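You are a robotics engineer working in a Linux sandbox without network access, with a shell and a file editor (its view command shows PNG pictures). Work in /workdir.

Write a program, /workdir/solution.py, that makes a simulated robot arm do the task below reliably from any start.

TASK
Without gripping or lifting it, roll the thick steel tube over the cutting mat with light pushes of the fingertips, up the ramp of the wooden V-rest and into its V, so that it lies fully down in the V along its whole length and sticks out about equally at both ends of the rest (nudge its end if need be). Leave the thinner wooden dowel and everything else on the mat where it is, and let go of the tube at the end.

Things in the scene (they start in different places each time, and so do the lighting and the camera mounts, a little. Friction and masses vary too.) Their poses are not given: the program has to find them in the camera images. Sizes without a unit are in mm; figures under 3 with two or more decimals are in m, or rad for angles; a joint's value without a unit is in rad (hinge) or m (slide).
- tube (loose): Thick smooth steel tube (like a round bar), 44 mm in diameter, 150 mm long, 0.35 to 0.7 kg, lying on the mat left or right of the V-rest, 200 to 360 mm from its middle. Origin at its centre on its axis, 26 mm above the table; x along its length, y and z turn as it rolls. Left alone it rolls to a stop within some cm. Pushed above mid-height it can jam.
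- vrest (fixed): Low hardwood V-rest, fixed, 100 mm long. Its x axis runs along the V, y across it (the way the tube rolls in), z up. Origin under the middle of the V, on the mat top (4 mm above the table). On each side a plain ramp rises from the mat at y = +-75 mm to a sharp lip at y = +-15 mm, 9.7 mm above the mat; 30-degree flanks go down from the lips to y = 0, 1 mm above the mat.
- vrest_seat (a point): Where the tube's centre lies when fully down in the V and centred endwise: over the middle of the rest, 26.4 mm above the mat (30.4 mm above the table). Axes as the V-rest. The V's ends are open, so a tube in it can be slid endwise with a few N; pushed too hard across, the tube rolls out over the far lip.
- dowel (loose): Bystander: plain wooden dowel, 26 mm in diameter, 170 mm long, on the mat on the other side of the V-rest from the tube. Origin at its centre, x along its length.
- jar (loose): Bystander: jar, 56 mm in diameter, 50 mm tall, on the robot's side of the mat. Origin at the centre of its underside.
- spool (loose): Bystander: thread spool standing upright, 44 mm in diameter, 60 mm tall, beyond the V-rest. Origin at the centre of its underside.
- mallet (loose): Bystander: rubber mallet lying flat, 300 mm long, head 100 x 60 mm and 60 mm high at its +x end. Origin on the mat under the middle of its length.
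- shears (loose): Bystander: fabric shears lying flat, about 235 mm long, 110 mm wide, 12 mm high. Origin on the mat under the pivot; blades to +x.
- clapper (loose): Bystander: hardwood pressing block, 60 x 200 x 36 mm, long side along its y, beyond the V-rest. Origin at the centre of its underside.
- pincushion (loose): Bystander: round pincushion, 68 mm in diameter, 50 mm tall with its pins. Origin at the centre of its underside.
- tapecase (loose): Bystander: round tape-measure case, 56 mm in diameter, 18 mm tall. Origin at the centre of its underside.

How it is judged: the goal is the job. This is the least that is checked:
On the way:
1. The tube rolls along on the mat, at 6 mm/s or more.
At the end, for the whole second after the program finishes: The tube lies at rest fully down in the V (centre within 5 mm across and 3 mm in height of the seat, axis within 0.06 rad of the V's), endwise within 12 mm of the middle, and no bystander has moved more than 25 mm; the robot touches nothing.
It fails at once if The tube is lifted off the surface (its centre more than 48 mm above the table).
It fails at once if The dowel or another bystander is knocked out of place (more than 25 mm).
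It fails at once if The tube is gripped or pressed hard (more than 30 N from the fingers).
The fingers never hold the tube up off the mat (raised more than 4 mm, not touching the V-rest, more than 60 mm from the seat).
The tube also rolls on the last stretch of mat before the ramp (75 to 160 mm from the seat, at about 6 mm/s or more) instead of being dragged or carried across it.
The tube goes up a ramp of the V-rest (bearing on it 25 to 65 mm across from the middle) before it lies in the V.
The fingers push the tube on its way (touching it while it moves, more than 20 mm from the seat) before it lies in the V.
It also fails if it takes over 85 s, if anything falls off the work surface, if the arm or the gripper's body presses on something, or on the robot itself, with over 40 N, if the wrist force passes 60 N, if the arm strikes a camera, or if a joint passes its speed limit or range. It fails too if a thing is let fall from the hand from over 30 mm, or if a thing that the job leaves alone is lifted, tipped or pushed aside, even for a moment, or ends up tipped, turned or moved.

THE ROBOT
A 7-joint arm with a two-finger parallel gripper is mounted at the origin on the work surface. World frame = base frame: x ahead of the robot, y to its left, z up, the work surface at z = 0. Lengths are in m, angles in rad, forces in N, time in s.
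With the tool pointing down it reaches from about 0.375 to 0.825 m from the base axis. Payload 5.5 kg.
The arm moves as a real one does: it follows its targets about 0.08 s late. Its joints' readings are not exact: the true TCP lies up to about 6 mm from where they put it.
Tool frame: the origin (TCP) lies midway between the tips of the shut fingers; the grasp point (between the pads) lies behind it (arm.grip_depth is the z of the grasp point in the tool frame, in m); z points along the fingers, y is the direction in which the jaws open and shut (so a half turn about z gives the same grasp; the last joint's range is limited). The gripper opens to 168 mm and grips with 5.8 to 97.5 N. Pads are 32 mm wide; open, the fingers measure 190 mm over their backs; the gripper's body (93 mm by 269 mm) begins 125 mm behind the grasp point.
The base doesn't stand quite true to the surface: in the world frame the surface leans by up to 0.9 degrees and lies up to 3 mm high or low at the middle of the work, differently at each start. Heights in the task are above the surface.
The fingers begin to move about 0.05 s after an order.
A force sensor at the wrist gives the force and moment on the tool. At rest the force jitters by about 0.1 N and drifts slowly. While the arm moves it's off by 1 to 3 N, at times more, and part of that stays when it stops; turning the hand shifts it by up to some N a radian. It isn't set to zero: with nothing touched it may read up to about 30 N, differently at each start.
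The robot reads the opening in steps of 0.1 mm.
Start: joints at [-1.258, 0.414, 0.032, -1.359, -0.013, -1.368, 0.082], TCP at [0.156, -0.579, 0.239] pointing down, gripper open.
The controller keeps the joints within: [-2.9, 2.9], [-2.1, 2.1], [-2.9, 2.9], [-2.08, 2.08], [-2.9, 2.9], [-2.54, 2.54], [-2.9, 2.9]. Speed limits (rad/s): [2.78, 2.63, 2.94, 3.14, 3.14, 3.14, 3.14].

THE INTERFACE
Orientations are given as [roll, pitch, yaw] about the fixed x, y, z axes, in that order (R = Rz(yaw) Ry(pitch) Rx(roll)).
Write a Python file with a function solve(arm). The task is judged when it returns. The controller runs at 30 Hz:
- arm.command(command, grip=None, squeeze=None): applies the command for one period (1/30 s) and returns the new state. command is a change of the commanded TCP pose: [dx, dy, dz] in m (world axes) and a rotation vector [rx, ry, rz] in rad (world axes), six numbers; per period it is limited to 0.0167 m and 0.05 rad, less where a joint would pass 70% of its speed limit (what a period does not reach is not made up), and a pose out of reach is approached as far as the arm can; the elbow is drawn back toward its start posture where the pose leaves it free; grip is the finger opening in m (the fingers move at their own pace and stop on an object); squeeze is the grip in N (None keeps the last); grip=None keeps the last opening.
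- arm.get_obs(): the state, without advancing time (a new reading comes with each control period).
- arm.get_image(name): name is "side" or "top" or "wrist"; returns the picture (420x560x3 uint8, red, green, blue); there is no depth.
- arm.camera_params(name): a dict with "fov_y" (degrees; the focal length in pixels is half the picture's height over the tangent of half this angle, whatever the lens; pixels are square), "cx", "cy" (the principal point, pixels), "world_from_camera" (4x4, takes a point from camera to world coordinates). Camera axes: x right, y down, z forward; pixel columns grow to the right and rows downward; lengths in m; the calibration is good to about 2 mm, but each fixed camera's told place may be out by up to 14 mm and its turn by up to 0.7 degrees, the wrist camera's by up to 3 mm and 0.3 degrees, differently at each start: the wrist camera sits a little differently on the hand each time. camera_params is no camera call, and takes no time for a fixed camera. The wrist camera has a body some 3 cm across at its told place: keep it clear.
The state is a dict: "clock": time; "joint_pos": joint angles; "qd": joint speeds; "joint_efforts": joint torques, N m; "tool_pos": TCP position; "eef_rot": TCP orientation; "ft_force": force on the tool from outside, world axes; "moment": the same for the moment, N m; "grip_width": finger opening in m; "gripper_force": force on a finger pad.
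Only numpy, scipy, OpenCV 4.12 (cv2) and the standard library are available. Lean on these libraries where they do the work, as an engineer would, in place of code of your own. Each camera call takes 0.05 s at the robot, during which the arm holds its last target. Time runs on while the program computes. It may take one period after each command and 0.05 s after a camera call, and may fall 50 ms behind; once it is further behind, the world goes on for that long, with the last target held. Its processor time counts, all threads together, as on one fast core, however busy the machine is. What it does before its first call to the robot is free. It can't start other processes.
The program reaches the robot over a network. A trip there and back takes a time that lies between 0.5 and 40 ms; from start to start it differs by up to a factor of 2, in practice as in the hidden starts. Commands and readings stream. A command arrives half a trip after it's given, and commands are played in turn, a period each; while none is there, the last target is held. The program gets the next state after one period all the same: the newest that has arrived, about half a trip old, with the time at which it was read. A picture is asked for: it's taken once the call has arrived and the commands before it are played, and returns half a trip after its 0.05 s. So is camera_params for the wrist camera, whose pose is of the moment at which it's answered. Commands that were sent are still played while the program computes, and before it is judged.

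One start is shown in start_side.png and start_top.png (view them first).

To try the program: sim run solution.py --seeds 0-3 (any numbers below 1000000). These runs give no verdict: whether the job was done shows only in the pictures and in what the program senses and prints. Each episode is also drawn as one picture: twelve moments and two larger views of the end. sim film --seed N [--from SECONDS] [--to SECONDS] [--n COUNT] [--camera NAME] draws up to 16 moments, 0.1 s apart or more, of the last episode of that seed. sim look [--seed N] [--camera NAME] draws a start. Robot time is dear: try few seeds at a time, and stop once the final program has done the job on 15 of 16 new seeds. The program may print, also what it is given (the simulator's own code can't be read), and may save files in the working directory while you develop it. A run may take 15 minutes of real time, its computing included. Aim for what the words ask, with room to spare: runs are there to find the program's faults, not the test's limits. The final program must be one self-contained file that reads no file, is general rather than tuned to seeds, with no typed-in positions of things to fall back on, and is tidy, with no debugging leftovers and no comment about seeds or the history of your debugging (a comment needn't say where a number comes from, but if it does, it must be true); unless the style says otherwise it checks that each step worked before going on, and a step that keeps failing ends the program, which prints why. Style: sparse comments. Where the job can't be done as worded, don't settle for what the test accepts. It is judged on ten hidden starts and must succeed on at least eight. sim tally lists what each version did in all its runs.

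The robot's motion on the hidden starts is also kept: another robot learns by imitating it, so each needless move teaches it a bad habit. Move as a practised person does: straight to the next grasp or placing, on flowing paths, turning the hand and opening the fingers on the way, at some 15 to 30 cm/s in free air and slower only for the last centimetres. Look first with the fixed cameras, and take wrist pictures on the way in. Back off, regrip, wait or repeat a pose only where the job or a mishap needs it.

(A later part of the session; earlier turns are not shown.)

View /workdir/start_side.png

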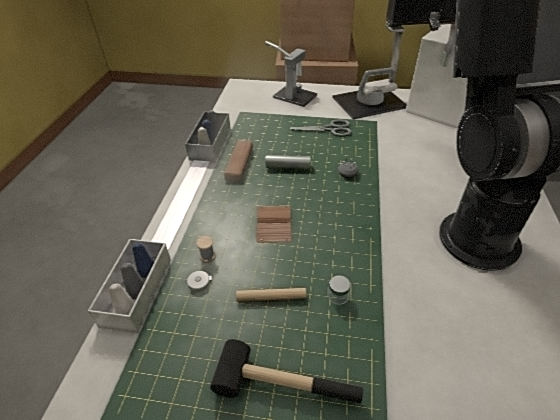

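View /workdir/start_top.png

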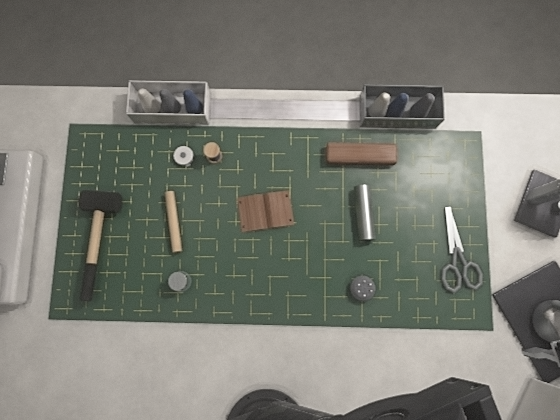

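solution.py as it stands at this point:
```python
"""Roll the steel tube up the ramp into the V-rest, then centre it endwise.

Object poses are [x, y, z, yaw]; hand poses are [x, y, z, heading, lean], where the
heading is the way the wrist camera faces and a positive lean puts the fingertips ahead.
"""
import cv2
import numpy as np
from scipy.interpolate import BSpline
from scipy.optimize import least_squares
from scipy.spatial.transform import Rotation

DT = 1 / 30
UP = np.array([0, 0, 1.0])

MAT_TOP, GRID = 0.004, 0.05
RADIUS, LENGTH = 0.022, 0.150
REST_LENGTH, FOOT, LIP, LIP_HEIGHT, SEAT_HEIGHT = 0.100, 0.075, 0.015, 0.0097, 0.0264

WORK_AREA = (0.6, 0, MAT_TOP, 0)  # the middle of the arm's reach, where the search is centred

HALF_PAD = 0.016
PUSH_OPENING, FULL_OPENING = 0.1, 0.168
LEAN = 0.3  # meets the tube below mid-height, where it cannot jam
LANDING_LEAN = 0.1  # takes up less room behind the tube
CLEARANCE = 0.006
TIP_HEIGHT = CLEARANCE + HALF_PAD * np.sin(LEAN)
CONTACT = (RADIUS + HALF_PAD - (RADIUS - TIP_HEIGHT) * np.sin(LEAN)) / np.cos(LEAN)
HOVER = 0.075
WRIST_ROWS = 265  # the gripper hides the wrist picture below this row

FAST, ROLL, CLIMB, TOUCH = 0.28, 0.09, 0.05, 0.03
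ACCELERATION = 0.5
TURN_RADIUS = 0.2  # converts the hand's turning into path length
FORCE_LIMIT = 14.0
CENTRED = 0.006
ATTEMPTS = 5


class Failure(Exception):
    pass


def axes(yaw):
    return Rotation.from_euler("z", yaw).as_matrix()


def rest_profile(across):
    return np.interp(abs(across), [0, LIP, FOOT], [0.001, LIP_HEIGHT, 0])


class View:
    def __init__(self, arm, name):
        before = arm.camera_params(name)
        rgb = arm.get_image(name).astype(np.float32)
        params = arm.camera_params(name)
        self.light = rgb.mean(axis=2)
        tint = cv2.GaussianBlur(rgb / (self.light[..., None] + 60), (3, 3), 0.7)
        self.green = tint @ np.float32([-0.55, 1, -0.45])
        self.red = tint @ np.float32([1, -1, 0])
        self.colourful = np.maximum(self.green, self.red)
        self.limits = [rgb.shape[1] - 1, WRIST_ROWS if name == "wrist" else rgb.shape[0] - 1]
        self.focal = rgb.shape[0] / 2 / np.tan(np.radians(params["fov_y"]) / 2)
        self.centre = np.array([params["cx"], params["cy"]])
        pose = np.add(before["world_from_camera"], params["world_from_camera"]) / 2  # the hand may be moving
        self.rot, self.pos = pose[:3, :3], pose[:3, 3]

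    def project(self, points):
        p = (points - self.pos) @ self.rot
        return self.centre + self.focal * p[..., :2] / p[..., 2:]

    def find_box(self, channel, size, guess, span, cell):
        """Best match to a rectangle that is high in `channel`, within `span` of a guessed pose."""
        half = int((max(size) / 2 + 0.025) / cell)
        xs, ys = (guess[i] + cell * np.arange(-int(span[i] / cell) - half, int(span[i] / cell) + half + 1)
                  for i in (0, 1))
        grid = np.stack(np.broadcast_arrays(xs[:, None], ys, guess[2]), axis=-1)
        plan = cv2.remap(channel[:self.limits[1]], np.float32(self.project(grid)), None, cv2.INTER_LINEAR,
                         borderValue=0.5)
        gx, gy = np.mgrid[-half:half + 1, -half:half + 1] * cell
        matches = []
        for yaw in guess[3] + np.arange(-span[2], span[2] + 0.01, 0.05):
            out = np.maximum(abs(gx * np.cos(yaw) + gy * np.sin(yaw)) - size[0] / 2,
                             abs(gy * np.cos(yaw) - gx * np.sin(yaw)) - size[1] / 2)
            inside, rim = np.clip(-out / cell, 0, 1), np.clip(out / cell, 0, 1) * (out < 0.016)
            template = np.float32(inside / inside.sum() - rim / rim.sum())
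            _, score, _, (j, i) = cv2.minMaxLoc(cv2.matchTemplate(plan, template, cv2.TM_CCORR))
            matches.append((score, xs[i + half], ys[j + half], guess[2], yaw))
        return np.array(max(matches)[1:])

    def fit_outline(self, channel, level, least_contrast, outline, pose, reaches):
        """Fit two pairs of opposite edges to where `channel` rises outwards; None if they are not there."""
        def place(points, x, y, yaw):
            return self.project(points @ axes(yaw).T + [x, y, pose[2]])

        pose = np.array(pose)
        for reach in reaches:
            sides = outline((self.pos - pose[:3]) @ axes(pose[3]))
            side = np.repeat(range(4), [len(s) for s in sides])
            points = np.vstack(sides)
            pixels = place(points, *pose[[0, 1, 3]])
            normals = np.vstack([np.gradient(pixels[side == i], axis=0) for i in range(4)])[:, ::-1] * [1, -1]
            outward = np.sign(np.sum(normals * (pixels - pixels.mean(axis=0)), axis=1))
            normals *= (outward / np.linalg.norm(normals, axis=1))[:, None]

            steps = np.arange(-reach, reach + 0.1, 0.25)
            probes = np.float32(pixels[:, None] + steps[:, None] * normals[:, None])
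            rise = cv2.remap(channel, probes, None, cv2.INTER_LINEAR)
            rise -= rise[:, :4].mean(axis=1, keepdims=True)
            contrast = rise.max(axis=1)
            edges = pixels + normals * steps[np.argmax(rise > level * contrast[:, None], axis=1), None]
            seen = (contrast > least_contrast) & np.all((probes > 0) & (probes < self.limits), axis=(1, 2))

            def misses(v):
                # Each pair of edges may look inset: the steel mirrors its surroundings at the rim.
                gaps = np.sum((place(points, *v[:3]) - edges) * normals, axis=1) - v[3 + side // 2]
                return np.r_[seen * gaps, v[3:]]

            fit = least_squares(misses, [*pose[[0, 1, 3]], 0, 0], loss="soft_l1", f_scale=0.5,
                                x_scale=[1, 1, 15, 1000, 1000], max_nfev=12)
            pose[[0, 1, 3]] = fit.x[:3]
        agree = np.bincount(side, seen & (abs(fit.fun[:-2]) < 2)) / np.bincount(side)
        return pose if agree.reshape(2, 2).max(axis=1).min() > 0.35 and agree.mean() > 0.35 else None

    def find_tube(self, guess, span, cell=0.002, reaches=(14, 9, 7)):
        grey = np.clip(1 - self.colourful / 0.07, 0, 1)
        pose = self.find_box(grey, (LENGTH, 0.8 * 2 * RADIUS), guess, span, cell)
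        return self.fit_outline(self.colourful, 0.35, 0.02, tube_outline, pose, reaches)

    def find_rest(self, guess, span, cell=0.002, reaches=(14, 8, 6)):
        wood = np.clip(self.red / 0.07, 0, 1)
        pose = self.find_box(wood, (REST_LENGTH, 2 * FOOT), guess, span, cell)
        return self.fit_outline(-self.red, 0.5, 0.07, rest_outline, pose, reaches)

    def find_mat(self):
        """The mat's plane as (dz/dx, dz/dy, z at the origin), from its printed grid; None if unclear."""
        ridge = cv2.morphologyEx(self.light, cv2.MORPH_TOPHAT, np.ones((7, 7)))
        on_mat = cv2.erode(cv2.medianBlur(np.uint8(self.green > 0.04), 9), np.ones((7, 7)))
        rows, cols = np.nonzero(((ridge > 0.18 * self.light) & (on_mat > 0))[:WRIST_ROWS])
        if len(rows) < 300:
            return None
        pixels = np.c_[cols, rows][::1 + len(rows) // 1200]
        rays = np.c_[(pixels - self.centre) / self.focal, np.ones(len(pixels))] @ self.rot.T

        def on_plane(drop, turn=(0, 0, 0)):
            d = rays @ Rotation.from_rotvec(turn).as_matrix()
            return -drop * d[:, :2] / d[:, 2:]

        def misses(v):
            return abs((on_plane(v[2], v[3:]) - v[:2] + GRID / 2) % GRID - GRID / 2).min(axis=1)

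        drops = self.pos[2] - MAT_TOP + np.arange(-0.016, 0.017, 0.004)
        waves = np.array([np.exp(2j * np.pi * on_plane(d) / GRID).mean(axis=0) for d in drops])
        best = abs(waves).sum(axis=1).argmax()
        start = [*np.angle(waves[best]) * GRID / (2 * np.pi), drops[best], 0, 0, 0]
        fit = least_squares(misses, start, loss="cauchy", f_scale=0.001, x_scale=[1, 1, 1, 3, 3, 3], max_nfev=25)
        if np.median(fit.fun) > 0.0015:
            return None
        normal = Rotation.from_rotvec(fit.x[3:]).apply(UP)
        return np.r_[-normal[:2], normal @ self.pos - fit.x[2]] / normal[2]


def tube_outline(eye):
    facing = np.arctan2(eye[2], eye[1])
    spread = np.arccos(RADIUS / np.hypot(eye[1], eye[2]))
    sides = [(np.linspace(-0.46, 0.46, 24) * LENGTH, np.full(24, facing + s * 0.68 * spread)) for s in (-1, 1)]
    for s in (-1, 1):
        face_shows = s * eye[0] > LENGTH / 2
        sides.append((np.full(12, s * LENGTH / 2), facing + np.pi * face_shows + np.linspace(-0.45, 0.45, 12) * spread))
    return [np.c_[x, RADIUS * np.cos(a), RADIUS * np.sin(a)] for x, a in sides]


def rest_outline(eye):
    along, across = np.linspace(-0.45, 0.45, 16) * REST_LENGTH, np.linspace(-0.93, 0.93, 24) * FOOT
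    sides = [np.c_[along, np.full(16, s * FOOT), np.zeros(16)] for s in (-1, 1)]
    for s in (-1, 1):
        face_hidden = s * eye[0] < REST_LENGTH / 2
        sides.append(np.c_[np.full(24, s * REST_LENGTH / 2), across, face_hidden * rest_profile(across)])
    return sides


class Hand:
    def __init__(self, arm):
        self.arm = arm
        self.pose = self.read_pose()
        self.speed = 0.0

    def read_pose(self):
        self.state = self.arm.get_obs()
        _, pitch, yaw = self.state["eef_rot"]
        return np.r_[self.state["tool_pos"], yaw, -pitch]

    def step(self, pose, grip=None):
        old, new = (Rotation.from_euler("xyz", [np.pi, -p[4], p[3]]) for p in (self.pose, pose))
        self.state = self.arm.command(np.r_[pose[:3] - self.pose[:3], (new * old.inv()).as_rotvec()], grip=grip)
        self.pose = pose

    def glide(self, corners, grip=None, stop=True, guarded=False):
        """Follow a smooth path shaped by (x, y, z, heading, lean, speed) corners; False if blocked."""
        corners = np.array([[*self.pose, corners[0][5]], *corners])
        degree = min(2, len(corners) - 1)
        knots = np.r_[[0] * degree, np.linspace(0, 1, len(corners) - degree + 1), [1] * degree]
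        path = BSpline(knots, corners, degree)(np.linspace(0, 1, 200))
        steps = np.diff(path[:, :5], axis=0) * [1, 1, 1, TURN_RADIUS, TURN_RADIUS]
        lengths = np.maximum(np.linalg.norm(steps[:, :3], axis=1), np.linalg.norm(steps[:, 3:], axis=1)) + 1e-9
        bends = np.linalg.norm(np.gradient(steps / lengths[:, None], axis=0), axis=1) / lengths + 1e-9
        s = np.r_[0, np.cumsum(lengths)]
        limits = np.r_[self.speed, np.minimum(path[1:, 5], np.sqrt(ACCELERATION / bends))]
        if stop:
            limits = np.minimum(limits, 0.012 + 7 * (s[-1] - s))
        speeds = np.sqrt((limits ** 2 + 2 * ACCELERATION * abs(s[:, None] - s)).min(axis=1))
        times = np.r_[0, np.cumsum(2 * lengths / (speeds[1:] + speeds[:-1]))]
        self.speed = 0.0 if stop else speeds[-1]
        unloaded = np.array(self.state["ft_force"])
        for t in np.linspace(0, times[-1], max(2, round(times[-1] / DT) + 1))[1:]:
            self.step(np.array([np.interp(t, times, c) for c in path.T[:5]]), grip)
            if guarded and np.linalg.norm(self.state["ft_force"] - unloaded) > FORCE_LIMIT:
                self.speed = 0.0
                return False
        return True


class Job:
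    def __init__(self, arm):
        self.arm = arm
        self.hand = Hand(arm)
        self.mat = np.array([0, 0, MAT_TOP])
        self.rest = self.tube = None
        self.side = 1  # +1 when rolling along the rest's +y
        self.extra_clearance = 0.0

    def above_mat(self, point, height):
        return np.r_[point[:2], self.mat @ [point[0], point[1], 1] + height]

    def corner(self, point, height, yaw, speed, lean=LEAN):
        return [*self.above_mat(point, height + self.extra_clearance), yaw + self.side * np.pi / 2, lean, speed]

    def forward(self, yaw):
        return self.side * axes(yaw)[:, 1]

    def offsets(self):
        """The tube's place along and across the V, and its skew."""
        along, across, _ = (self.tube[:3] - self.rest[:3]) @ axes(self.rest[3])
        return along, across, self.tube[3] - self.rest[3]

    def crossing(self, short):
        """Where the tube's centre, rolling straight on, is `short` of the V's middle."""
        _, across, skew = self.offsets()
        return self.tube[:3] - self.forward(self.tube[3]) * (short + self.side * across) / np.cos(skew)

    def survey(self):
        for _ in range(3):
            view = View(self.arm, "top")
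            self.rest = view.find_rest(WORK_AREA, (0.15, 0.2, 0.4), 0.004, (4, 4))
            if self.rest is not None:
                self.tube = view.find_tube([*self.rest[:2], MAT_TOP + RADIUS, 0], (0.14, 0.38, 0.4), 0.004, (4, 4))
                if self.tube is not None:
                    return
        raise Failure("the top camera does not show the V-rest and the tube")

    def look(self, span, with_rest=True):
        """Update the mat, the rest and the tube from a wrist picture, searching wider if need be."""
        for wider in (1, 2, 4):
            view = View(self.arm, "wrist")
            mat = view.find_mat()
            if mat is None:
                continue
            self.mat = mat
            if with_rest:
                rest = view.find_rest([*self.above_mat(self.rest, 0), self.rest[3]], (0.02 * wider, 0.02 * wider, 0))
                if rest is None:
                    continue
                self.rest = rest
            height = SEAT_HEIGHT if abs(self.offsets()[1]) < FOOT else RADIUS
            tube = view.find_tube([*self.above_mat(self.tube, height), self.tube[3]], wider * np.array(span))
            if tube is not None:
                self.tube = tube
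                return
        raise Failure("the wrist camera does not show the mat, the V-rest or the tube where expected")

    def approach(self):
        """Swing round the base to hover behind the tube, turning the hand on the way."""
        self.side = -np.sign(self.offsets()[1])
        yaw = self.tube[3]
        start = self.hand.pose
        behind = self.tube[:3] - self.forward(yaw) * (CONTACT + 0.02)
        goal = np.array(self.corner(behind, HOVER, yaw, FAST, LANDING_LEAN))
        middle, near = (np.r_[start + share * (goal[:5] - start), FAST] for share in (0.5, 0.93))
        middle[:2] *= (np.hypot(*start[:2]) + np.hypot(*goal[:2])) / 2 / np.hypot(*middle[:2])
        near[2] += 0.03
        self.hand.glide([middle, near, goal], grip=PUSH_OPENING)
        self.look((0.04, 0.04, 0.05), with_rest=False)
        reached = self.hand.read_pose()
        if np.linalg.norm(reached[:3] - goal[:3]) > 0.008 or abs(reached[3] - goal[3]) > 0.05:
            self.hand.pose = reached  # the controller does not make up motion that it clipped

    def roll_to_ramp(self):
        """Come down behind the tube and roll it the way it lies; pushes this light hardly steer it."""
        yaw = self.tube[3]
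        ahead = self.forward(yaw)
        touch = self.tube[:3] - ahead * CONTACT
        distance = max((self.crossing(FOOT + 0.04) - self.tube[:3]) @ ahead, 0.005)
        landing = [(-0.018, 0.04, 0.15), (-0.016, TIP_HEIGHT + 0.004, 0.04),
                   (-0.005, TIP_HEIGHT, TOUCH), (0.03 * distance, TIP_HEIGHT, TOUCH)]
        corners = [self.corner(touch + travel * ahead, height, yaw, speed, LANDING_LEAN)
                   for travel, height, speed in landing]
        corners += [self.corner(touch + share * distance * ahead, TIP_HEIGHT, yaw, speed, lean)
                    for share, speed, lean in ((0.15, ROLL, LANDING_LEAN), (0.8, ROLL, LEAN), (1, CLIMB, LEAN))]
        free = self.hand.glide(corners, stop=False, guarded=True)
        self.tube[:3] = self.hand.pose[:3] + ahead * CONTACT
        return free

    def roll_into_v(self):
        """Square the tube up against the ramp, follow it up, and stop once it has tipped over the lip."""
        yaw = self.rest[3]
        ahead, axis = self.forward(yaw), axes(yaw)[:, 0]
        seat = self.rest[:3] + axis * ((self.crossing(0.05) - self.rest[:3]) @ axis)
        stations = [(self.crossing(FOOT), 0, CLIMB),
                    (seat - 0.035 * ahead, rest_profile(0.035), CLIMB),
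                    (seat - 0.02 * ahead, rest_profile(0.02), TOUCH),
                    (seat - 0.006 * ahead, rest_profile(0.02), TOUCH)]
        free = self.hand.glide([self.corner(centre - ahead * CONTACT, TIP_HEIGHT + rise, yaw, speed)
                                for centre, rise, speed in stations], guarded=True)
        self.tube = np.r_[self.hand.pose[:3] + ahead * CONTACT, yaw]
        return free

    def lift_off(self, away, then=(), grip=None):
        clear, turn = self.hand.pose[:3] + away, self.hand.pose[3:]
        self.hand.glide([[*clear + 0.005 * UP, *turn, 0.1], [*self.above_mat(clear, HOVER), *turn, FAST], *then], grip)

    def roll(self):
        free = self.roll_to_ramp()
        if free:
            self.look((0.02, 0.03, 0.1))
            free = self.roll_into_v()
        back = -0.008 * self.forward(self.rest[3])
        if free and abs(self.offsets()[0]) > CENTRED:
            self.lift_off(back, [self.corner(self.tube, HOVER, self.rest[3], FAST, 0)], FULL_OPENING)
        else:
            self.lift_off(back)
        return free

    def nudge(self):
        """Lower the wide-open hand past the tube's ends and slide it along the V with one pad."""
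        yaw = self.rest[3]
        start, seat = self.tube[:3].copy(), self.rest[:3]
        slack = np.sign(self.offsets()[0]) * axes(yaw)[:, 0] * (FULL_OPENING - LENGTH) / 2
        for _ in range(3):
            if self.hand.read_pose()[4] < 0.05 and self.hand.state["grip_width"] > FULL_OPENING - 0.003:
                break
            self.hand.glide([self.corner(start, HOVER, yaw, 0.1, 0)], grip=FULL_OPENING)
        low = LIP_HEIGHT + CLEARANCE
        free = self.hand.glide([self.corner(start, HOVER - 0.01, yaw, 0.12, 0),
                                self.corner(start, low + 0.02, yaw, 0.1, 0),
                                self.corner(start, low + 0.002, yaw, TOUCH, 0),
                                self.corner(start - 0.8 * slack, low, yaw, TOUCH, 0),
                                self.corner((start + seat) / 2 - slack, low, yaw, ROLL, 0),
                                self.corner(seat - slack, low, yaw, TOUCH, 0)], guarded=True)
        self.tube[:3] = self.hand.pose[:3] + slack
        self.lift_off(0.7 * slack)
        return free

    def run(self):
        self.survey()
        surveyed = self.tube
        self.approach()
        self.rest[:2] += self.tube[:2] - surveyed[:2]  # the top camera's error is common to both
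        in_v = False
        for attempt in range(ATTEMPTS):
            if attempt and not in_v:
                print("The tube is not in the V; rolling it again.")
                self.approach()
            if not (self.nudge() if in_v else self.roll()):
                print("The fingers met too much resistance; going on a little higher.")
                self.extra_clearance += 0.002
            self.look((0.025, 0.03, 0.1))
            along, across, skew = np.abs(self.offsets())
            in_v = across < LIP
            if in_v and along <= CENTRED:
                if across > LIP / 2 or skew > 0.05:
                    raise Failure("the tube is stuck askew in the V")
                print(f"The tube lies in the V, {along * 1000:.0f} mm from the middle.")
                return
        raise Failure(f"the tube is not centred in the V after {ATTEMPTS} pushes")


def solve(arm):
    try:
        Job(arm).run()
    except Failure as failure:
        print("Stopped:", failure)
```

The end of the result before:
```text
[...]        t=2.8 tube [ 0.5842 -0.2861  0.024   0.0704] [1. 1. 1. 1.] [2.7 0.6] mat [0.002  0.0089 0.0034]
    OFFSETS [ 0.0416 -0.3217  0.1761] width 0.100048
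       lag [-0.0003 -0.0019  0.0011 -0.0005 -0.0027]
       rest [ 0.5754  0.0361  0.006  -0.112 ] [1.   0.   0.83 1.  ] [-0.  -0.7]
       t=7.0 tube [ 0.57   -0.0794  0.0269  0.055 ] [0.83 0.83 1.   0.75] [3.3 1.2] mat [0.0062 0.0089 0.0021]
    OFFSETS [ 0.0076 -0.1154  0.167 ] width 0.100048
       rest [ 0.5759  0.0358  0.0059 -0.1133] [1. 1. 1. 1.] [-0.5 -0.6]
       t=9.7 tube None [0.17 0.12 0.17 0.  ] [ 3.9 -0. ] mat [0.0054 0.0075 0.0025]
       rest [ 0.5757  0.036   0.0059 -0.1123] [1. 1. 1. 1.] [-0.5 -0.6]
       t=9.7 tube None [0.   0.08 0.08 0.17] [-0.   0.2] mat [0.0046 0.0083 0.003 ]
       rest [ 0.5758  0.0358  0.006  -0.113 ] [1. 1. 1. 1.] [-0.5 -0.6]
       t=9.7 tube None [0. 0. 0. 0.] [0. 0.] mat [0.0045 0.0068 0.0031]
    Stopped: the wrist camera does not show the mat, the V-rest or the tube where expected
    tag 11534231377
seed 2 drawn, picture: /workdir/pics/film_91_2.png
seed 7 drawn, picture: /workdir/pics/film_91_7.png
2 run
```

```bash
cd /workdir; python3 - <<'E'
s=open('dbgsrc.py').read()
a=s.index("    def approach(self):"); b=s.index("        self.look((0.04, 0.04, 0.05)")
s=s[:a]+'''    def swing(self, goal, first=()):
        """Travel on an arc round the base, turning the hand and setting the fingers on the way."""
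        start = self.hand.pose
        middle, near = (np.r_[start + share * (goal[:5] - start), FAST] for share in (0.5, 0.93))
        middle[:2] *= (np.hypot(*start[:2]) + np.hypot(*goal[:2])) / 2 / np.hypot(*middle[:2])
        near[2] += 0.03
        self.hand.glide([*first, middle, near, goal], grip=PUSH_OPENING)

    def approach(self):
        self.side = -np.sign(self.offsets()[1])
        surveyed, yaw = self.tube, self.tube[3]
        behind = self.tube[:3] - self.forward(yaw) * (CONTACT + 0.02)
        goal = np.array(self.corner(behind, HOVER, yaw, FAST, LANDING_LEAN))
        self.swing(goal)
'''+s[b:]
s=s.replace('''        reached = self.hand.read_pose()
''','''        self.rest[:2] += self.tube[:2] - surveyed[:2]  # the top camera's error is common to both
        reached = self.hand.read_pose()
''')
s=s.replace('''    def lift_off(self''','''    def lift_off(self''')
# pushes record their own blockage
s=s.replace('''    def roll_to_ramp(self):''','''    def push(self, corners, stop=True):
        free = self.hand.glide(corners, stop=stop, guarded=True)
        if not free:
            print("The fingers met too much resistance; they will stay a little higher.")
            self.extra_clearance += 0.002
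        return free

    def roll_to_ramp(self):''')
s=s.replace("free = self.hand.glide(corners, stop=False, guarded=True)","free = self.push(corners, stop=False)")
s=s.replace('''self.hand.glide([self.corner(centre - ahead * CONTACT, TIP_HEIGHT + rise, yaw, speed)
                                for centre, rise, speed in stations], guarded=True)''','''self.push([self.corner(centre - ahead * CONTACT, TIP_HEIGHT + rise, yaw, speed)
                          for centre, rise, speed in stations])''')
s=s.replace('''            self.lift_off(back)
        return free
''','''            self.lift_off(back)
''')
a=s.index("        free = self.hand.glide([self.corner(start, HOVER - 0.01"); b=s.index("def solve(arm)")
s=s[:a]+'''        path = [(start, HOVER - 0.01, 0.12), (start, low + 0.02, 0.1), (start, low + 0.002, TOUCH),
                (start - 0.8 * slack, low, TOUCH), ((start + seat) / 2 - slack, low, ROLL), (seat - slack, low, TOUCH)]
        self.push([self.corner(point, height, yaw, speed, 0) for point, height, speed in path])
        self.tube[:3] = self.hand.pose[:3] + slack
        self.lift_off(0.7 * slack)

    def attempt(self):
        self.survey()
        print('survey', self.rest, self.tube, np.array(self.offsets())) #DBG
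        self.approach()
        if abs(self.offsets()[1]) > LIP:
            self.roll()
        for nudges_left in (2, 1, 0):
            self.look((0.025, 0.03, 0.1))
            along, across, skew = np.abs(self.offsets())
            if across > LIP:
                raise Failure("the tube did not stay in the V")
            if along <= CENTRED or not nudges_left:
                break
            self.nudge()
        if along > CENTRED or across > LIP / 2 or skew > 0.05:
            raise Failure("the tube does not lie straight and centred in the V")
        print(f"The tube lies in the V, {along * 1000:.0f} mm from the middle.")

    def clear_the_view(self):
        here = self.hand.pose
        self.swing(self.home, first=[[*self.above_mat(here, 2 * HOVER), *here[3:], FAST]])


def solve(arm):
    job = Job(arm)
    for attempt in range(1, ATTEMPTS + 1):
        try:
            return job.attempt()
        except Failure as failure:
            print(f"Attempt {attempt} of {ATTEMPTS} failed: {failure}.")
        if attempt < ATTEMPTS and np.linalg.norm(job.hand.pose[:3] - job.home[:3]) > 0.01:
            job.clear_the_view()
'''
s=s.replace("ATTEMPTS = 5","ATTEMPTS = 3").replace("        self.mat = np.array([0, 0, MAT_TOP])","        self.home = np.r_[self.hand.pose, FAST]\n        self.mat = np.array([0, 0, MAT_TOP])")
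s=s.replace('''        """Update the mat, the rest and the tube from a wrist picture, searching wider if need be."""
        for wider in (1, 2, 4):''','''        """Update the mat, the rest and the tube from a wrist picture, searching wider if need be."""
        for wider in (1, 2):''')
open('dbgsrc.py','w').write(s)
open('solution.py','w').write(''.join(l for l in s.splitlines(True) if '#DBG' not in l))
f=s.replace("for centre, rise, speed in stations])","for centre, rise, speed in (stations if _once else stations[:2])]); _once.append(1)")+"\n_once=[]\n"
open('fault.py','w').write(f+open('dbg_tail.py').read())
E
sim run fault.py --seeds 2,9 | grep -v '^ *rest\|lag'; cat solution.py
```

```text
seed 2: ran (28.62 s, 0.24 s of it while the program computed)
  peaks (forces smoothed over 0.04 s; joint_speed as a share of its limit): {'wrist_N': 2.81, 'joint_speed': 0.37}
  printed:
    survey [ 0.5691 -0.0175  0.004  -0.1666] [ 0.5707 -0.2712  0.026  -0.1125] [ 0.0436 -0.25    0.054 ]
       t=2.7 tube [ 0.5549 -0.2744  0.0215 -0.1369] [1. 1. 1. 1.] [1.3 0.4] mat [0.0001 0.0106 0.0023]
    OFFSETS [ 0.0286 -0.2558  0.0297] width 0.100048
       t=6.0 tube [ 0.5733 -0.1308  0.0228 -0.1782] [1.   0.71 1.   1.  ] [1.4 0.5] mat [0.     0.0101 0.0022]
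    OFFSETS [ 0.0352 -0.1018 -0.0101] width 0.100048
       t=9.0 tube None [0.33 0.   0.08 0.58] [3.6 4.7] mat [-0.0002  0.0086  0.0023]
       t=9.0 tube None [0. 0. 0. 0.] [0. 0.] mat [-0.0002  0.0075  0.0028]
    Attempt 1 of 3 failed: the wrist camera does not show the mat, the V-rest or the tube where expected.
    survey [ 0.569  -0.0176  0.004  -0.1672] [ 0.5431 -0.3938  0.026  -0.1723] [ 0.037  -0.3753 -0.0051]
       t=15.5 tube [ 0.5263 -0.3983  0.0202 -0.1972] [1. 1. 1. 1.] [-0.3  0.4] mat [-0.0002  0.0116  0.0029]
    OFFSETS [ 0.0212 -0.3824 -0.03  ] width 0.100048
       t=20.4 tube [ 0.5708 -0.1409  0.0226 -0.196 ] [1.   0.67 1.   1.  ] [1.8 0.5] mat [-0.0004  0.0112  0.0024]
    OFFSETS [ 0.0346 -0.1115 -0.0293] width 0.100048
       t=24.3 tube [ 0.5902 -0.0345  0.0284 -0.1713] [0.96 1.   0.75 1.  ] [0.8 0.7] mat [-0.0003  0.0079  0.0025]
    OFFSETS [ 0.0357 -0.0025 -0.003 ] width 0.167648
       t=27.0 tube [ 0.5573 -0.0287  0.0289 -0.1809] [1.   0.83 1.   0.92] [0.8 0.2] mat [0.0021 0.008  0.0015]
    OFFSETS [ 0.0021 -0.0028 -0.0127] width 0.167648
    The tube lies in the V, 2 mm from the middle.
    tag 84041134398
seed 9: ran (17.87 s, 0.05 s of it while the program computed)
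  peaks (forces smoothed over 0.04 s; joint_speed as a share of its limit): {'wrist_N': 3.32, 'joint_speed': 0.35}
  printed:
    survey [ 0.6063 -0.0155  0.004   0.11  ] [0.6009 0.3117 0.026  0.0795] [ 0.0305  0.3257 -0.0305]
       t=4.7 tube [0.5813 0.2988 0.0246 0.0797] [1. 1. 1. 1.] [2.1 0.4] mat [-0.0124 -0.0115  0.0137]
    OFFSETS [ 0.0096  0.3151 -0.0303] width 0.100048
       t=9.0 tube [0.6002 0.0869 0.0261 0.0654] [0.92 0.71 1.   1.  ] [2.  0.8] mat [-0.0139 -0.0131  0.0136]
    OFFSETS [ 0.0241  0.1119 -0.0371] width 0.100048
       t=12.1 tube None [0.04 0.54 0.25 0.08] [1.5 3. ] mat [-0.0144 -0.0115  0.0119]
       t=12.1 tube None [0. 0. 0. 0.] [0. 0.] mat [-0.0155 -0.0105  0.0124]
    Attempt 1 of 3 failed: the wrist camera does not show the mat, the V-rest or the tube where expected.
    Attempt 2 of 3 failed: the top camera does not show the V-rest and the tube.
    Attempt 3 of 3 failed: the top camera does not show the V-rest and the tube.
    tag 75789720066
seed 2 drawn, picture: /workdir/pics/film_93_2.png
seed 9 drawn, picture: /workdir/pics/film_93_9.png
2 run
"""Roll the steel tube up the ramp into the V-rest, then centre it endwise.

Object poses are [x, y, z, yaw]; hand poses are [x, y, z, heading, lean], where the
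heading is the way the wrist camera faces and a positive lean puts the fingertips ahead.
"""
import cv2
import numpy as np
from scipy.interpolate import BSpline
from scipy.optimize import least_squares
from scipy.spatial.transform import Rotation

DT = 1 / 30
UP = np.array([0, 0, 1.0])

MAT_TOP, GRID = 0.004, 0.05
RADIUS, LENGTH = 0.022, 0.150
REST_LENGTH, FOOT, LIP, LIP_HEIGHT, SEAT_HEIGHT = 0.100, 0.075, 0.015, 0.0097, 0.0264

WORK_AREA = (0.6, 0, MAT_TOP, 0)  # the middle of the arm's reach, where the search is centred

HALF_PAD = 0.016
PUSH_OPENING, FULL_OPENING = 0.1, 0.168
LEAN = 0.3  # meets the tube below mid-height, where it cannot jam
LANDING_LEAN = 0.1  # takes up less room behind the tube
CLEARANCE = 0.006
TIP_HEIGHT = CLEARANCE + HALF_PAD * np.sin(LEAN)
CONTACT = (RADIUS + HALF_PAD - (RADIUS - TIP_HEIGHT) * np.sin(LEAN)) / np.cos(LEAN)
HOVER = 0.075
WRIST_ROWS = 265  # the gripper hides the wrist picture below this row

FAST, ROLL, CLIMB, TOUCH = 0.28, 0.09, 0.05, 0.03
ACCELERATION = 0.5
TURN_RADIUS = 0.2  # converts the hand's turning into path length
FORCE_LIMIT = 14.0
CENTRED = 0.006
ATTEMPTS = 3


class Failure(Exception):
    pass


def axes(yaw):
    return Rotation.from_euler("z", yaw).as_matrix()


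def rest_profile(across):
    return np.interp(abs(across), [0, LIP, FOOT], [0.001, LIP_HEIGHT, 0])


class View:
    def __init__(self, arm, name):
        before = arm.camera_params(name)
        rgb = arm.get_image(name).astype(np.float32)
        params = arm.camera_params(name)
        self.light = rgb.mean(axis=2)
        tint = cv2.GaussianBlur(rgb / (self.light[..., None] + 60), (3, 3), 0.7)
        self.green = tint @ np.float32([-0.55, 1, -0.45])
        self.red = tint @ np.float32([1, -1, 0])
        self.colourful = np.maximum(self.green, self.red)
        self.limits = [rgb.shape[1] - 1, WRIST_ROWS if name == "wrist" else rgb.shape[0] - 1]
        self.focal = rgb.shape[0] / 2 / np.tan(np.radians(params["fov_y"]) / 2)
        self.centre = np.array([params["cx"], params["cy"]])
        pose = np.add(before["world_from_camera"], params["world_from_camera"]) / 2  # the hand may be moving
        self.rot, self.pos = pose[:3, :3], pose[:3, 3]

    def project(self, points):
        p = (points - self.pos) @ self.rot
        return self.centre + self.focal * p[..., :2] / p[..., 2:]

    def find_box(self, channel, size, guess, span, cell):
        """Best match to a rectangle that is high in `channel`, within `span` of a guessed pose."""
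        half = int((max(size) / 2 + 0.025) / cell)
        xs, ys = (guess[i] + cell * np.arange(-int(span[i] / cell) - half, int(span[i] / cell) + half + 1)
                  for i in (0, 1))
        grid = np.stack(np.broadcast_arrays(xs[:, None], ys, guess[2]), axis=-1)
        plan = cv2.remap(channel[:self.limits[1]], np.float32(self.project(grid)), None, cv2.INTER_LINEAR,
                         borderValue=0.5)
        gx, gy = np.mgrid[-half:half + 1, -half:half + 1] * cell
        matches = []
        for yaw in guess[3] + np.arange(-span[2], span[2] + 0.01, 0.05):
            out = np.maximum(abs(gx * np.cos(yaw) + gy * np.sin(yaw)) - size[0] / 2,
                             abs(gy * np.cos(yaw) - gx * np.sin(yaw)) - size[1] / 2)
            inside, rim = np.clip(-out / cell, 0, 1), np.clip(out / cell, 0, 1) * (out < 0.016)
            template = np.float32(inside / inside.sum() - rim / rim.sum())
            _, score, _, (j, i) = cv2.minMaxLoc(cv2.matchTemplate(plan, template, cv2.TM_CCORR))
            matches.append((score, xs[i + half], ys[j + half], guess[2], yaw))
        return np.array(max(matches)[1:])

    def fit_outline(self, channel, level, least_contrast, outline, pose, reaches):
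        """Fit two pairs of opposite edges to where `channel` rises outwards; None if they are not there."""
        def place(points, x, y, yaw):
            return self.project(points @ axes(yaw).T + [x, y, pose[2]])

        pose = np.array(pose)
        for reach in reaches:
            sides = outline((self.pos - pose[:3]) @ axes(pose[3]))
            side = np.repeat(range(4), [len(s) for s in sides])
            points = np.vstack(sides)
            pixels = place(points, *pose[[0, 1, 3]])
            normals = np.vstack([np.gradient(pixels[side == i], axis=0) for i in range(4)])[:, ::-1] * [1, -1]
            outward = np.sign(np.sum(normals * (pixels - pixels.mean(axis=0)), axis=1))
            normals *= (outward / np.linalg.norm(normals, axis=1))[:, None]

            steps = np.arange(-reach, reach + 0.1, 0.25)
            probes = np.float32(pixels[:, None] + steps[:, None] * normals[:, None])
            rise = cv2.remap(channel, probes, None, cv2.INTER_LINEAR)
            rise -= rise[:, :4].mean(axis=1, keepdims=True)
            contrast = rise.max(axis=1)
            edges = pixels + normals * steps[np.argmax(rise > level * contrast[:, None], axis=1), None]
            seen = (contrast > least_contrast) & np.all((probes > 0) & (probes < self.limits), axis=(1, 2))

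            def misses(v):
                # Each pair of edges may look inset: the steel mirrors its surroundings at the rim.
                gaps = np.sum((place(points, *v[:3]) - edges) * normals, axis=1) - v[3 + side // 2]
                return np.r_[seen * gaps, v[3:]]

            fit = least_squares(misses, [*pose[[0, 1, 3]], 0, 0], loss="soft_l1", f_scale=0.5,
                                x_scale=[1, 1, 15, 1000, 1000], max_nfev=12)
            pose[[0, 1, 3]] = fit.x[:3]
        agree = np.bincount(side, seen & (abs(fit.fun[:-2]) < 2)) / np.bincount(side)
        return pose if agree.reshape(2, 2).max(axis=1).min() > 0.35 and agree.mean() > 0.35 else None

    def find_tube(self, guess, span, cell=0.002, reaches=(14, 9, 7)):
        grey = np.clip(1 - self.colourful / 0.07, 0, 1)
        pose = self.find_box(grey, (LENGTH, 0.8 * 2 * RADIUS), guess, span, cell)
        return self.fit_outline(self.colourful, 0.35, 0.02, tube_outline, pose, reaches)

    def find_rest(self, guess, span, cell=0.002, reaches=(14, 8, 6)):
        wood = np.clip(self.red / 0.07, 0, 1)
        pose = self.find_box(wood, (REST_LENGTH, 2 * FOOT), guess, span, cell)
        return self.fit_outline(-self.red, 0.5, 0.07, rest_outline, pose, reaches)

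    def find_mat(self):
        """The mat's plane as (dz/dx, dz/dy, z at the origin), from its printed grid; None if unclear."""
        ridge = cv2.morphologyEx(self.light, cv2.MORPH_TOPHAT, np.ones((7, 7)))
        on_mat = cv2.erode(cv2.medianBlur(np.uint8(self.green > 0.04), 9), np.ones((7, 7)))
        rows, cols = np.nonzero(((ridge > 0.18 * self.light) & (on_mat > 0))[:WRIST_ROWS])
        if len(rows) < 300:
            return None
        pixels = np.c_[cols, rows][::1 + len(rows) // 1200]
        rays = np.c_[(pixels - self.centre) / self.focal, np.ones(len(pixels))] @ self.rot.T

        def on_plane(drop, turn=(0, 0, 0)):
            d = rays @ Rotation.from_rotvec(turn).as_matrix()
            return -drop * d[:, :2] / d[:, 2:]

        def misses(v):
            return abs((on_plane(v[2], v[3:]) - v[:2] + GRID / 2) % GRID - GRID / 2).min(axis=1)

        drops = self.pos[2] - MAT_TOP + np.arange(-0.016, 0.017, 0.004)
        waves = np.array([np.exp(2j * np.pi * on_plane(d) / GRID).mean(axis=0) for d in drops])
        best = abs(waves).sum(axis=1).argmax()
        start = [*np.angle(waves[best]) * GRID / (2 * np.pi), drops[best], 0, 0, 0]
        fit = least_squares(misses, start, loss="cauchy", f_scale=0.001, x_scale=[1, 1, 1, 3, 3, 3], max_nfev=25)
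        if np.median(fit.fun) > 0.0015:
            return None
        normal = Rotation.from_rotvec(fit.x[3:]).apply(UP)
        return np.r_[-normal[:2], normal @ self.pos - fit.x[2]] / normal[2]


def tube_outline(eye):
    facing = np.arctan2(eye[2], eye[1])
    spread = np.arccos(RADIUS / np.hypot(eye[1], eye[2]))
    sides = [(np.linspace(-0.46, 0.46, 24) * LENGTH, np.full(24, facing + s * 0.68 * spread)) for s in (-1, 1)]
    for s in (-1, 1):
        face_shows = s * eye[0] > LENGTH / 2
        sides.append((np.full(12, s * LENGTH / 2), facing + np.pi * face_shows + np.linspace(-0.45, 0.45, 12) * spread))
    return [np.c_[x, RADIUS * np.cos(a), RADIUS * np.sin(a)] for x, a in sides]


def rest_outline(eye):
    along, across = np.linspace(-0.45, 0.45, 16) * REST_LENGTH, np.linspace(-0.93, 0.93, 24) * FOOT
    sides = [np.c_[along, np.full(16, s * FOOT), np.zeros(16)] for s in (-1, 1)]
    for s in (-1, 1):
        face_hidden = s * eye[0] < REST_LENGTH / 2
        sides.append(np.c_[np.full(24, s * REST_LENGTH / 2), across, face_hidden * rest_profile(across)])
    return sides


class Hand:
    def __init__(self, arm):
        self.arm = arm
        self.pose = self.read_pose()
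        self.speed = 0.0

    def read_pose(self):
        self.state = self.arm.get_obs()
        _, pitch, yaw = self.state["eef_rot"]
        return np.r_[self.state["tool_pos"], yaw, -pitch]

    def step(self, pose, grip=None):
        old, new = (Rotation.from_euler("xyz", [np.pi, -p[4], p[3]]) for p in (self.pose, pose))
        self.state = self.arm.command(np.r_[pose[:3] - self.pose[:3], (new * old.inv()).as_rotvec()], grip=grip)
        self.pose = pose

    def glide(self, corners, grip=None, stop=True, guarded=False):
        """Follow a smooth path shaped by (x, y, z, heading, lean, speed) corners; False if blocked."""
        corners = np.array([[*self.pose, corners[0][5]], *corners])
        degree = min(2, len(corners) - 1)
        knots = np.r_[[0] * degree, np.linspace(0, 1, len(corners) - degree + 1), [1] * degree]
        path = BSpline(knots, corners, degree)(np.linspace(0, 1, 200))
        steps = np.diff(path[:, :5], axis=0) * [1, 1, 1, TURN_RADIUS, TURN_RADIUS]
        lengths = np.maximum(np.linalg.norm(steps[:, :3], axis=1), np.linalg.norm(steps[:, 3:], axis=1)) + 1e-9
        bends = np.linalg.norm(np.gradient(steps / lengths[:, None], axis=0), axis=1) / lengths + 1e-9
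        s = np.r_[0, np.cumsum(lengths)]
        limits = np.r_[self.speed, np.minimum(path[1:, 5], np.sqrt(ACCELERATION / bends))]
        if stop:
            limits = np.minimum(limits, 0.012 + 7 * (s[-1] - s))
        speeds = np.sqrt((limits ** 2 + 2 * ACCELERATION * abs(s[:, None] - s)).min(axis=1))
        times = np.r_[0, np.cumsum(2 * lengths / (speeds[1:] + speeds[:-1]))]
        self.speed = 0.0 if stop else speeds[-1]
        unloaded = np.array(self.state["ft_force"])
        for t in np.linspace(0, times[-1], max(2, round(times[-1] / DT) + 1))[1:]:
            self.step(np.array([np.interp(t, times, c) for c in path.T[:5]]), grip)
            if guarded and np.linalg.norm(self.state["ft_force"] - unloaded) > FORCE_LIMIT:
                self.speed = 0.0
                return False
        return True


class Job:
    def __init__(self, arm):
        self.arm = arm
        self.hand = Hand(arm)
        self.home = np.r_[self.hand.pose, FAST]
        self.mat = np.array([0, 0, MAT_TOP])
        self.rest = self.tube = None
        self.side = 1  # +1 when rolling along the rest's +y
        self.extra_clearance = 0.0

    def above_mat(self, point, height):
        return np.r_[point[:2], self.mat @ [point[0], point[1], 1] + height]

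    def corner(self, point, height, yaw, speed, lean=LEAN):
        return [*self.above_mat(point, height + self.extra_clearance), yaw + self.side * np.pi / 2, lean, speed]

    def forward(self, yaw):
        return self.side * axes(yaw)[:, 1]

    def offsets(self):
        """The tube's place along and across the V, and its skew."""
        along, across, _ = (self.tube[:3] - self.rest[:3]) @ axes(self.rest[3])
        return along, across, self.tube[3] - self.rest[3]

    def crossing(self, short):
        """Where the tube's centre, rolling straight on, is `short` of the V's middle."""
        _, across, skew = self.offsets()
        return self.tube[:3] - self.forward(self.tube[3]) * (short + self.side * across) / np.cos(skew)

    def survey(self):
        for _ in range(3):
            view = View(self.arm, "top")
            self.rest = view.find_rest(WORK_AREA, (0.15, 0.2, 0.4), 0.004, (4, 4))
            if self.rest is not None:
                self.tube = view.find_tube([*self.rest[:2], MAT_TOP + RADIUS, 0], (0.14, 0.38, 0.4), 0.004, (4, 4))
                if self.tube is not None:
                    return
        raise Failure("the top camera does not show the V-rest and the tube")

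    def look(self, span, with_rest=True):
        """Update the mat, the rest and the tube from a wrist picture, searching wider if need be."""
        for wider in (1, 2):
            view = View(self.arm, "wrist")
            mat = view.find_mat()
            if mat is None:
                continue
            self.mat = mat
            if with_rest:
                rest = view.find_rest([*self.above_mat(self.rest, 0), self.rest[3]], (0.02 * wider, 0.02 * wider, 0))
                if rest is None:
                    continue
                self.rest = rest
            height = SEAT_HEIGHT if abs(self.offsets()[1]) < FOOT else RADIUS
            tube = view.find_tube([*self.above_mat(self.tube, height), self.tube[3]], wider * np.array(span))
            if tube is not None:
                self.tube = tube
                return
        raise Failure("the wrist camera does not show the mat, the V-rest or the tube where expected")

    def swing(self, goal, first=()):
        """Travel on an arc round the base, turning the hand and setting the fingers on the way."""
        start = self.hand.pose
        middle, near = (np.r_[start + share * (goal[:5] - start), FAST] for share in (0.5, 0.93))
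        middle[:2] *= (np.hypot(*start[:2]) + np.hypot(*goal[:2])) / 2 / np.hypot(*middle[:2])
        near[2] += 0.03
        self.hand.glide([*first, middle, near, goal], grip=PUSH_OPENING)

    def approach(self):
        self.side = -np.sign(self.offsets()[1])
        surveyed, yaw = self.tube, self.tube[3]
        behind = self.tube[:3] - self.forward(yaw) * (CONTACT + 0.02)
        goal = np.array(self.corner(behind, HOVER, yaw, FAST, LANDING_LEAN))
        self.swing(goal)
        self.look((0.04, 0.04, 0.05), with_rest=False)
        self.rest[:2] += self.tube[:2] - surveyed[:2]  # the top camera's error is common to both
        reached = self.hand.read_pose()
        if np.linalg.norm(reached[:3] - goal[:3]) > 0.008 or abs(reached[3] - goal[3]) > 0.05:
            self.hand.pose = reached  # the controller does not make up motion that it clipped

    def push(self, corners, stop=True):
        free = self.hand.glide(corners, stop=stop, guarded=True)
        if not free:
            print("The fingers met too much resistance; they will stay a little higher.")
            self.extra_clearance += 0.002
        return free

    def roll_to_ramp(self):
        """Come down behind the tube and roll it the way it lies; pushes this light hardly steer it."""
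        yaw = self.tube[3]
        ahead = self.forward(yaw)
        touch = self.tube[:3] - ahead * CONTACT
        distance = max((self.crossing(FOOT + 0.04) - self.tube[:3]) @ ahead, 0.005)
        landing = [(-0.018, 0.04, 0.15), (-0.016, TIP_HEIGHT + 0.004, 0.04),
                   (-0.005, TIP_HEIGHT, TOUCH), (0.03 * distance, TIP_HEIGHT, TOUCH)]
        corners = [self.corner(touch + travel * ahead, height, yaw, speed, LANDING_LEAN)
                   for travel, height, speed in landing]
        corners += [self.corner(touch + share * distance * ahead, TIP_HEIGHT, yaw, speed, lean)
                    for share, speed, lean in ((0.15, ROLL, LANDING_LEAN), (0.8, ROLL, LEAN), (1, CLIMB, LEAN))]
        free = self.push(corners, stop=False)
        self.tube[:3] = self.hand.pose[:3] + ahead * CONTACT
        return free

    def roll_into_v(self):
        """Square the tube up against the ramp, follow it up, and stop once it has tipped over the lip."""
        yaw = self.rest[3]
        ahead, axis = self.forward(yaw), axes(yaw)[:, 0]
        seat = self.rest[:3] + axis * ((self.crossing(0.05) - self.rest[:3]) @ axis)
        stations = [(self.crossing(FOOT), 0, CLIMB),
                    (seat - 0.035 * ahead, rest_profile(0.035), CLIMB),
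                    (seat - 0.02 * ahead, rest_profile(0.02), TOUCH),
                    (seat - 0.006 * ahead, rest_profile(0.02), TOUCH)]
        free = self.push([self.corner(centre - ahead * CONTACT, TIP_HEIGHT + rise, yaw, speed)
                          for centre, rise, speed in stations])
        self.tube = np.r_[self.hand.pose[:3] + ahead * CONTACT, yaw]
        return free

    def lift_off(self, away, then=(), grip=None):
        clear, turn = self.hand.pose[:3] + away, self.hand.pose[3:]
        self.hand.glide([[*clear + 0.005 * UP, *turn, 0.1], [*self.above_mat(clear, HOVER), *turn, FAST], *then], grip)

    def roll(self):
        free = self.roll_to_ramp()
        if free:
            self.look((0.02, 0.03, 0.1))
            free = self.roll_into_v()
        back = -0.008 * self.forward(self.rest[3])
        if free and abs(self.offsets()[0]) > CENTRED:
            self.lift_off(back, [self.corner(self.tube, HOVER, self.rest[3], FAST, 0)], FULL_OPENING)
        else:
            self.lift_off(back)

    def nudge(self):
        """Lower the wide-open hand past the tube's ends and slide it along the V with one pad."""
        yaw = self.rest[3]
        start, seat = self.tube[:3].copy(), self.rest[:3]
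        slack = np.sign(self.offsets()[0]) * axes(yaw)[:, 0] * (FULL_OPENING - LENGTH) / 2
        for _ in range(3):
            if self.hand.read_pose()[4] < 0.05 and self.hand.state["grip_width"] > FULL_OPENING - 0.003:
                break
            self.hand.glide([self.corner(start, HOVER, yaw, 0.1, 0)], grip=FULL_OPENING)
        low = LIP_HEIGHT + CLEARANCE
        path = [(start, HOVER - 0.01, 0.12), (start, low + 0.02, 0.1), (start, low + 0.002, TOUCH),
                (start - 0.8 * slack, low, TOUCH), ((start + seat) / 2 - slack, low, ROLL), (seat - slack, low, TOUCH)]
        self.push([self.corner(point, height, yaw, speed, 0) for point, height, speed in path])
        self.tube[:3] = self.hand.pose[:3] + slack
        self.lift_off(0.7 * slack)

    def attempt(self):
        self.survey()
        self.approach()
        if abs(self.offsets()[1]) > LIP:
            self.roll()
        for nudges_left in (2, 1, 0):
            self.look((0.025, 0.03, 0.1))
            along, across, skew = np.abs(self.offsets())
            if across > LIP:
                raise Failure("the tube did not stay in the V")
            if along <= CENTRED or not nudges_left:
                break
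            self.nudge()
        if along > CENTRED or across > LIP / 2 or skew > 0.05:
            raise Failure("the tube does not lie straight and centred in the V")
        print(f"The tube lies in the V, {along * 1000:.0f} mm from the middle.")

    def clear_the_view(self):
        here = self.hand.pose
        self.swing(self.home, first=[[*self.above_mat(here, 2 * HOVER), *here[3:], FAST]])


def solve(arm):
    job = Job(arm)
    for attempt in range(1, ATTEMPTS + 1):
        try:
            return job.attempt()
        except Failure as failure:
            print(f"Attempt {attempt} of {ATTEMPTS} failed: {failure}.")
        if attempt < ATTEMPTS and np.linalg.norm(job.hand.pose[:3] - job.home[:3]) > 0.01:
            job.clear_the_view()
```

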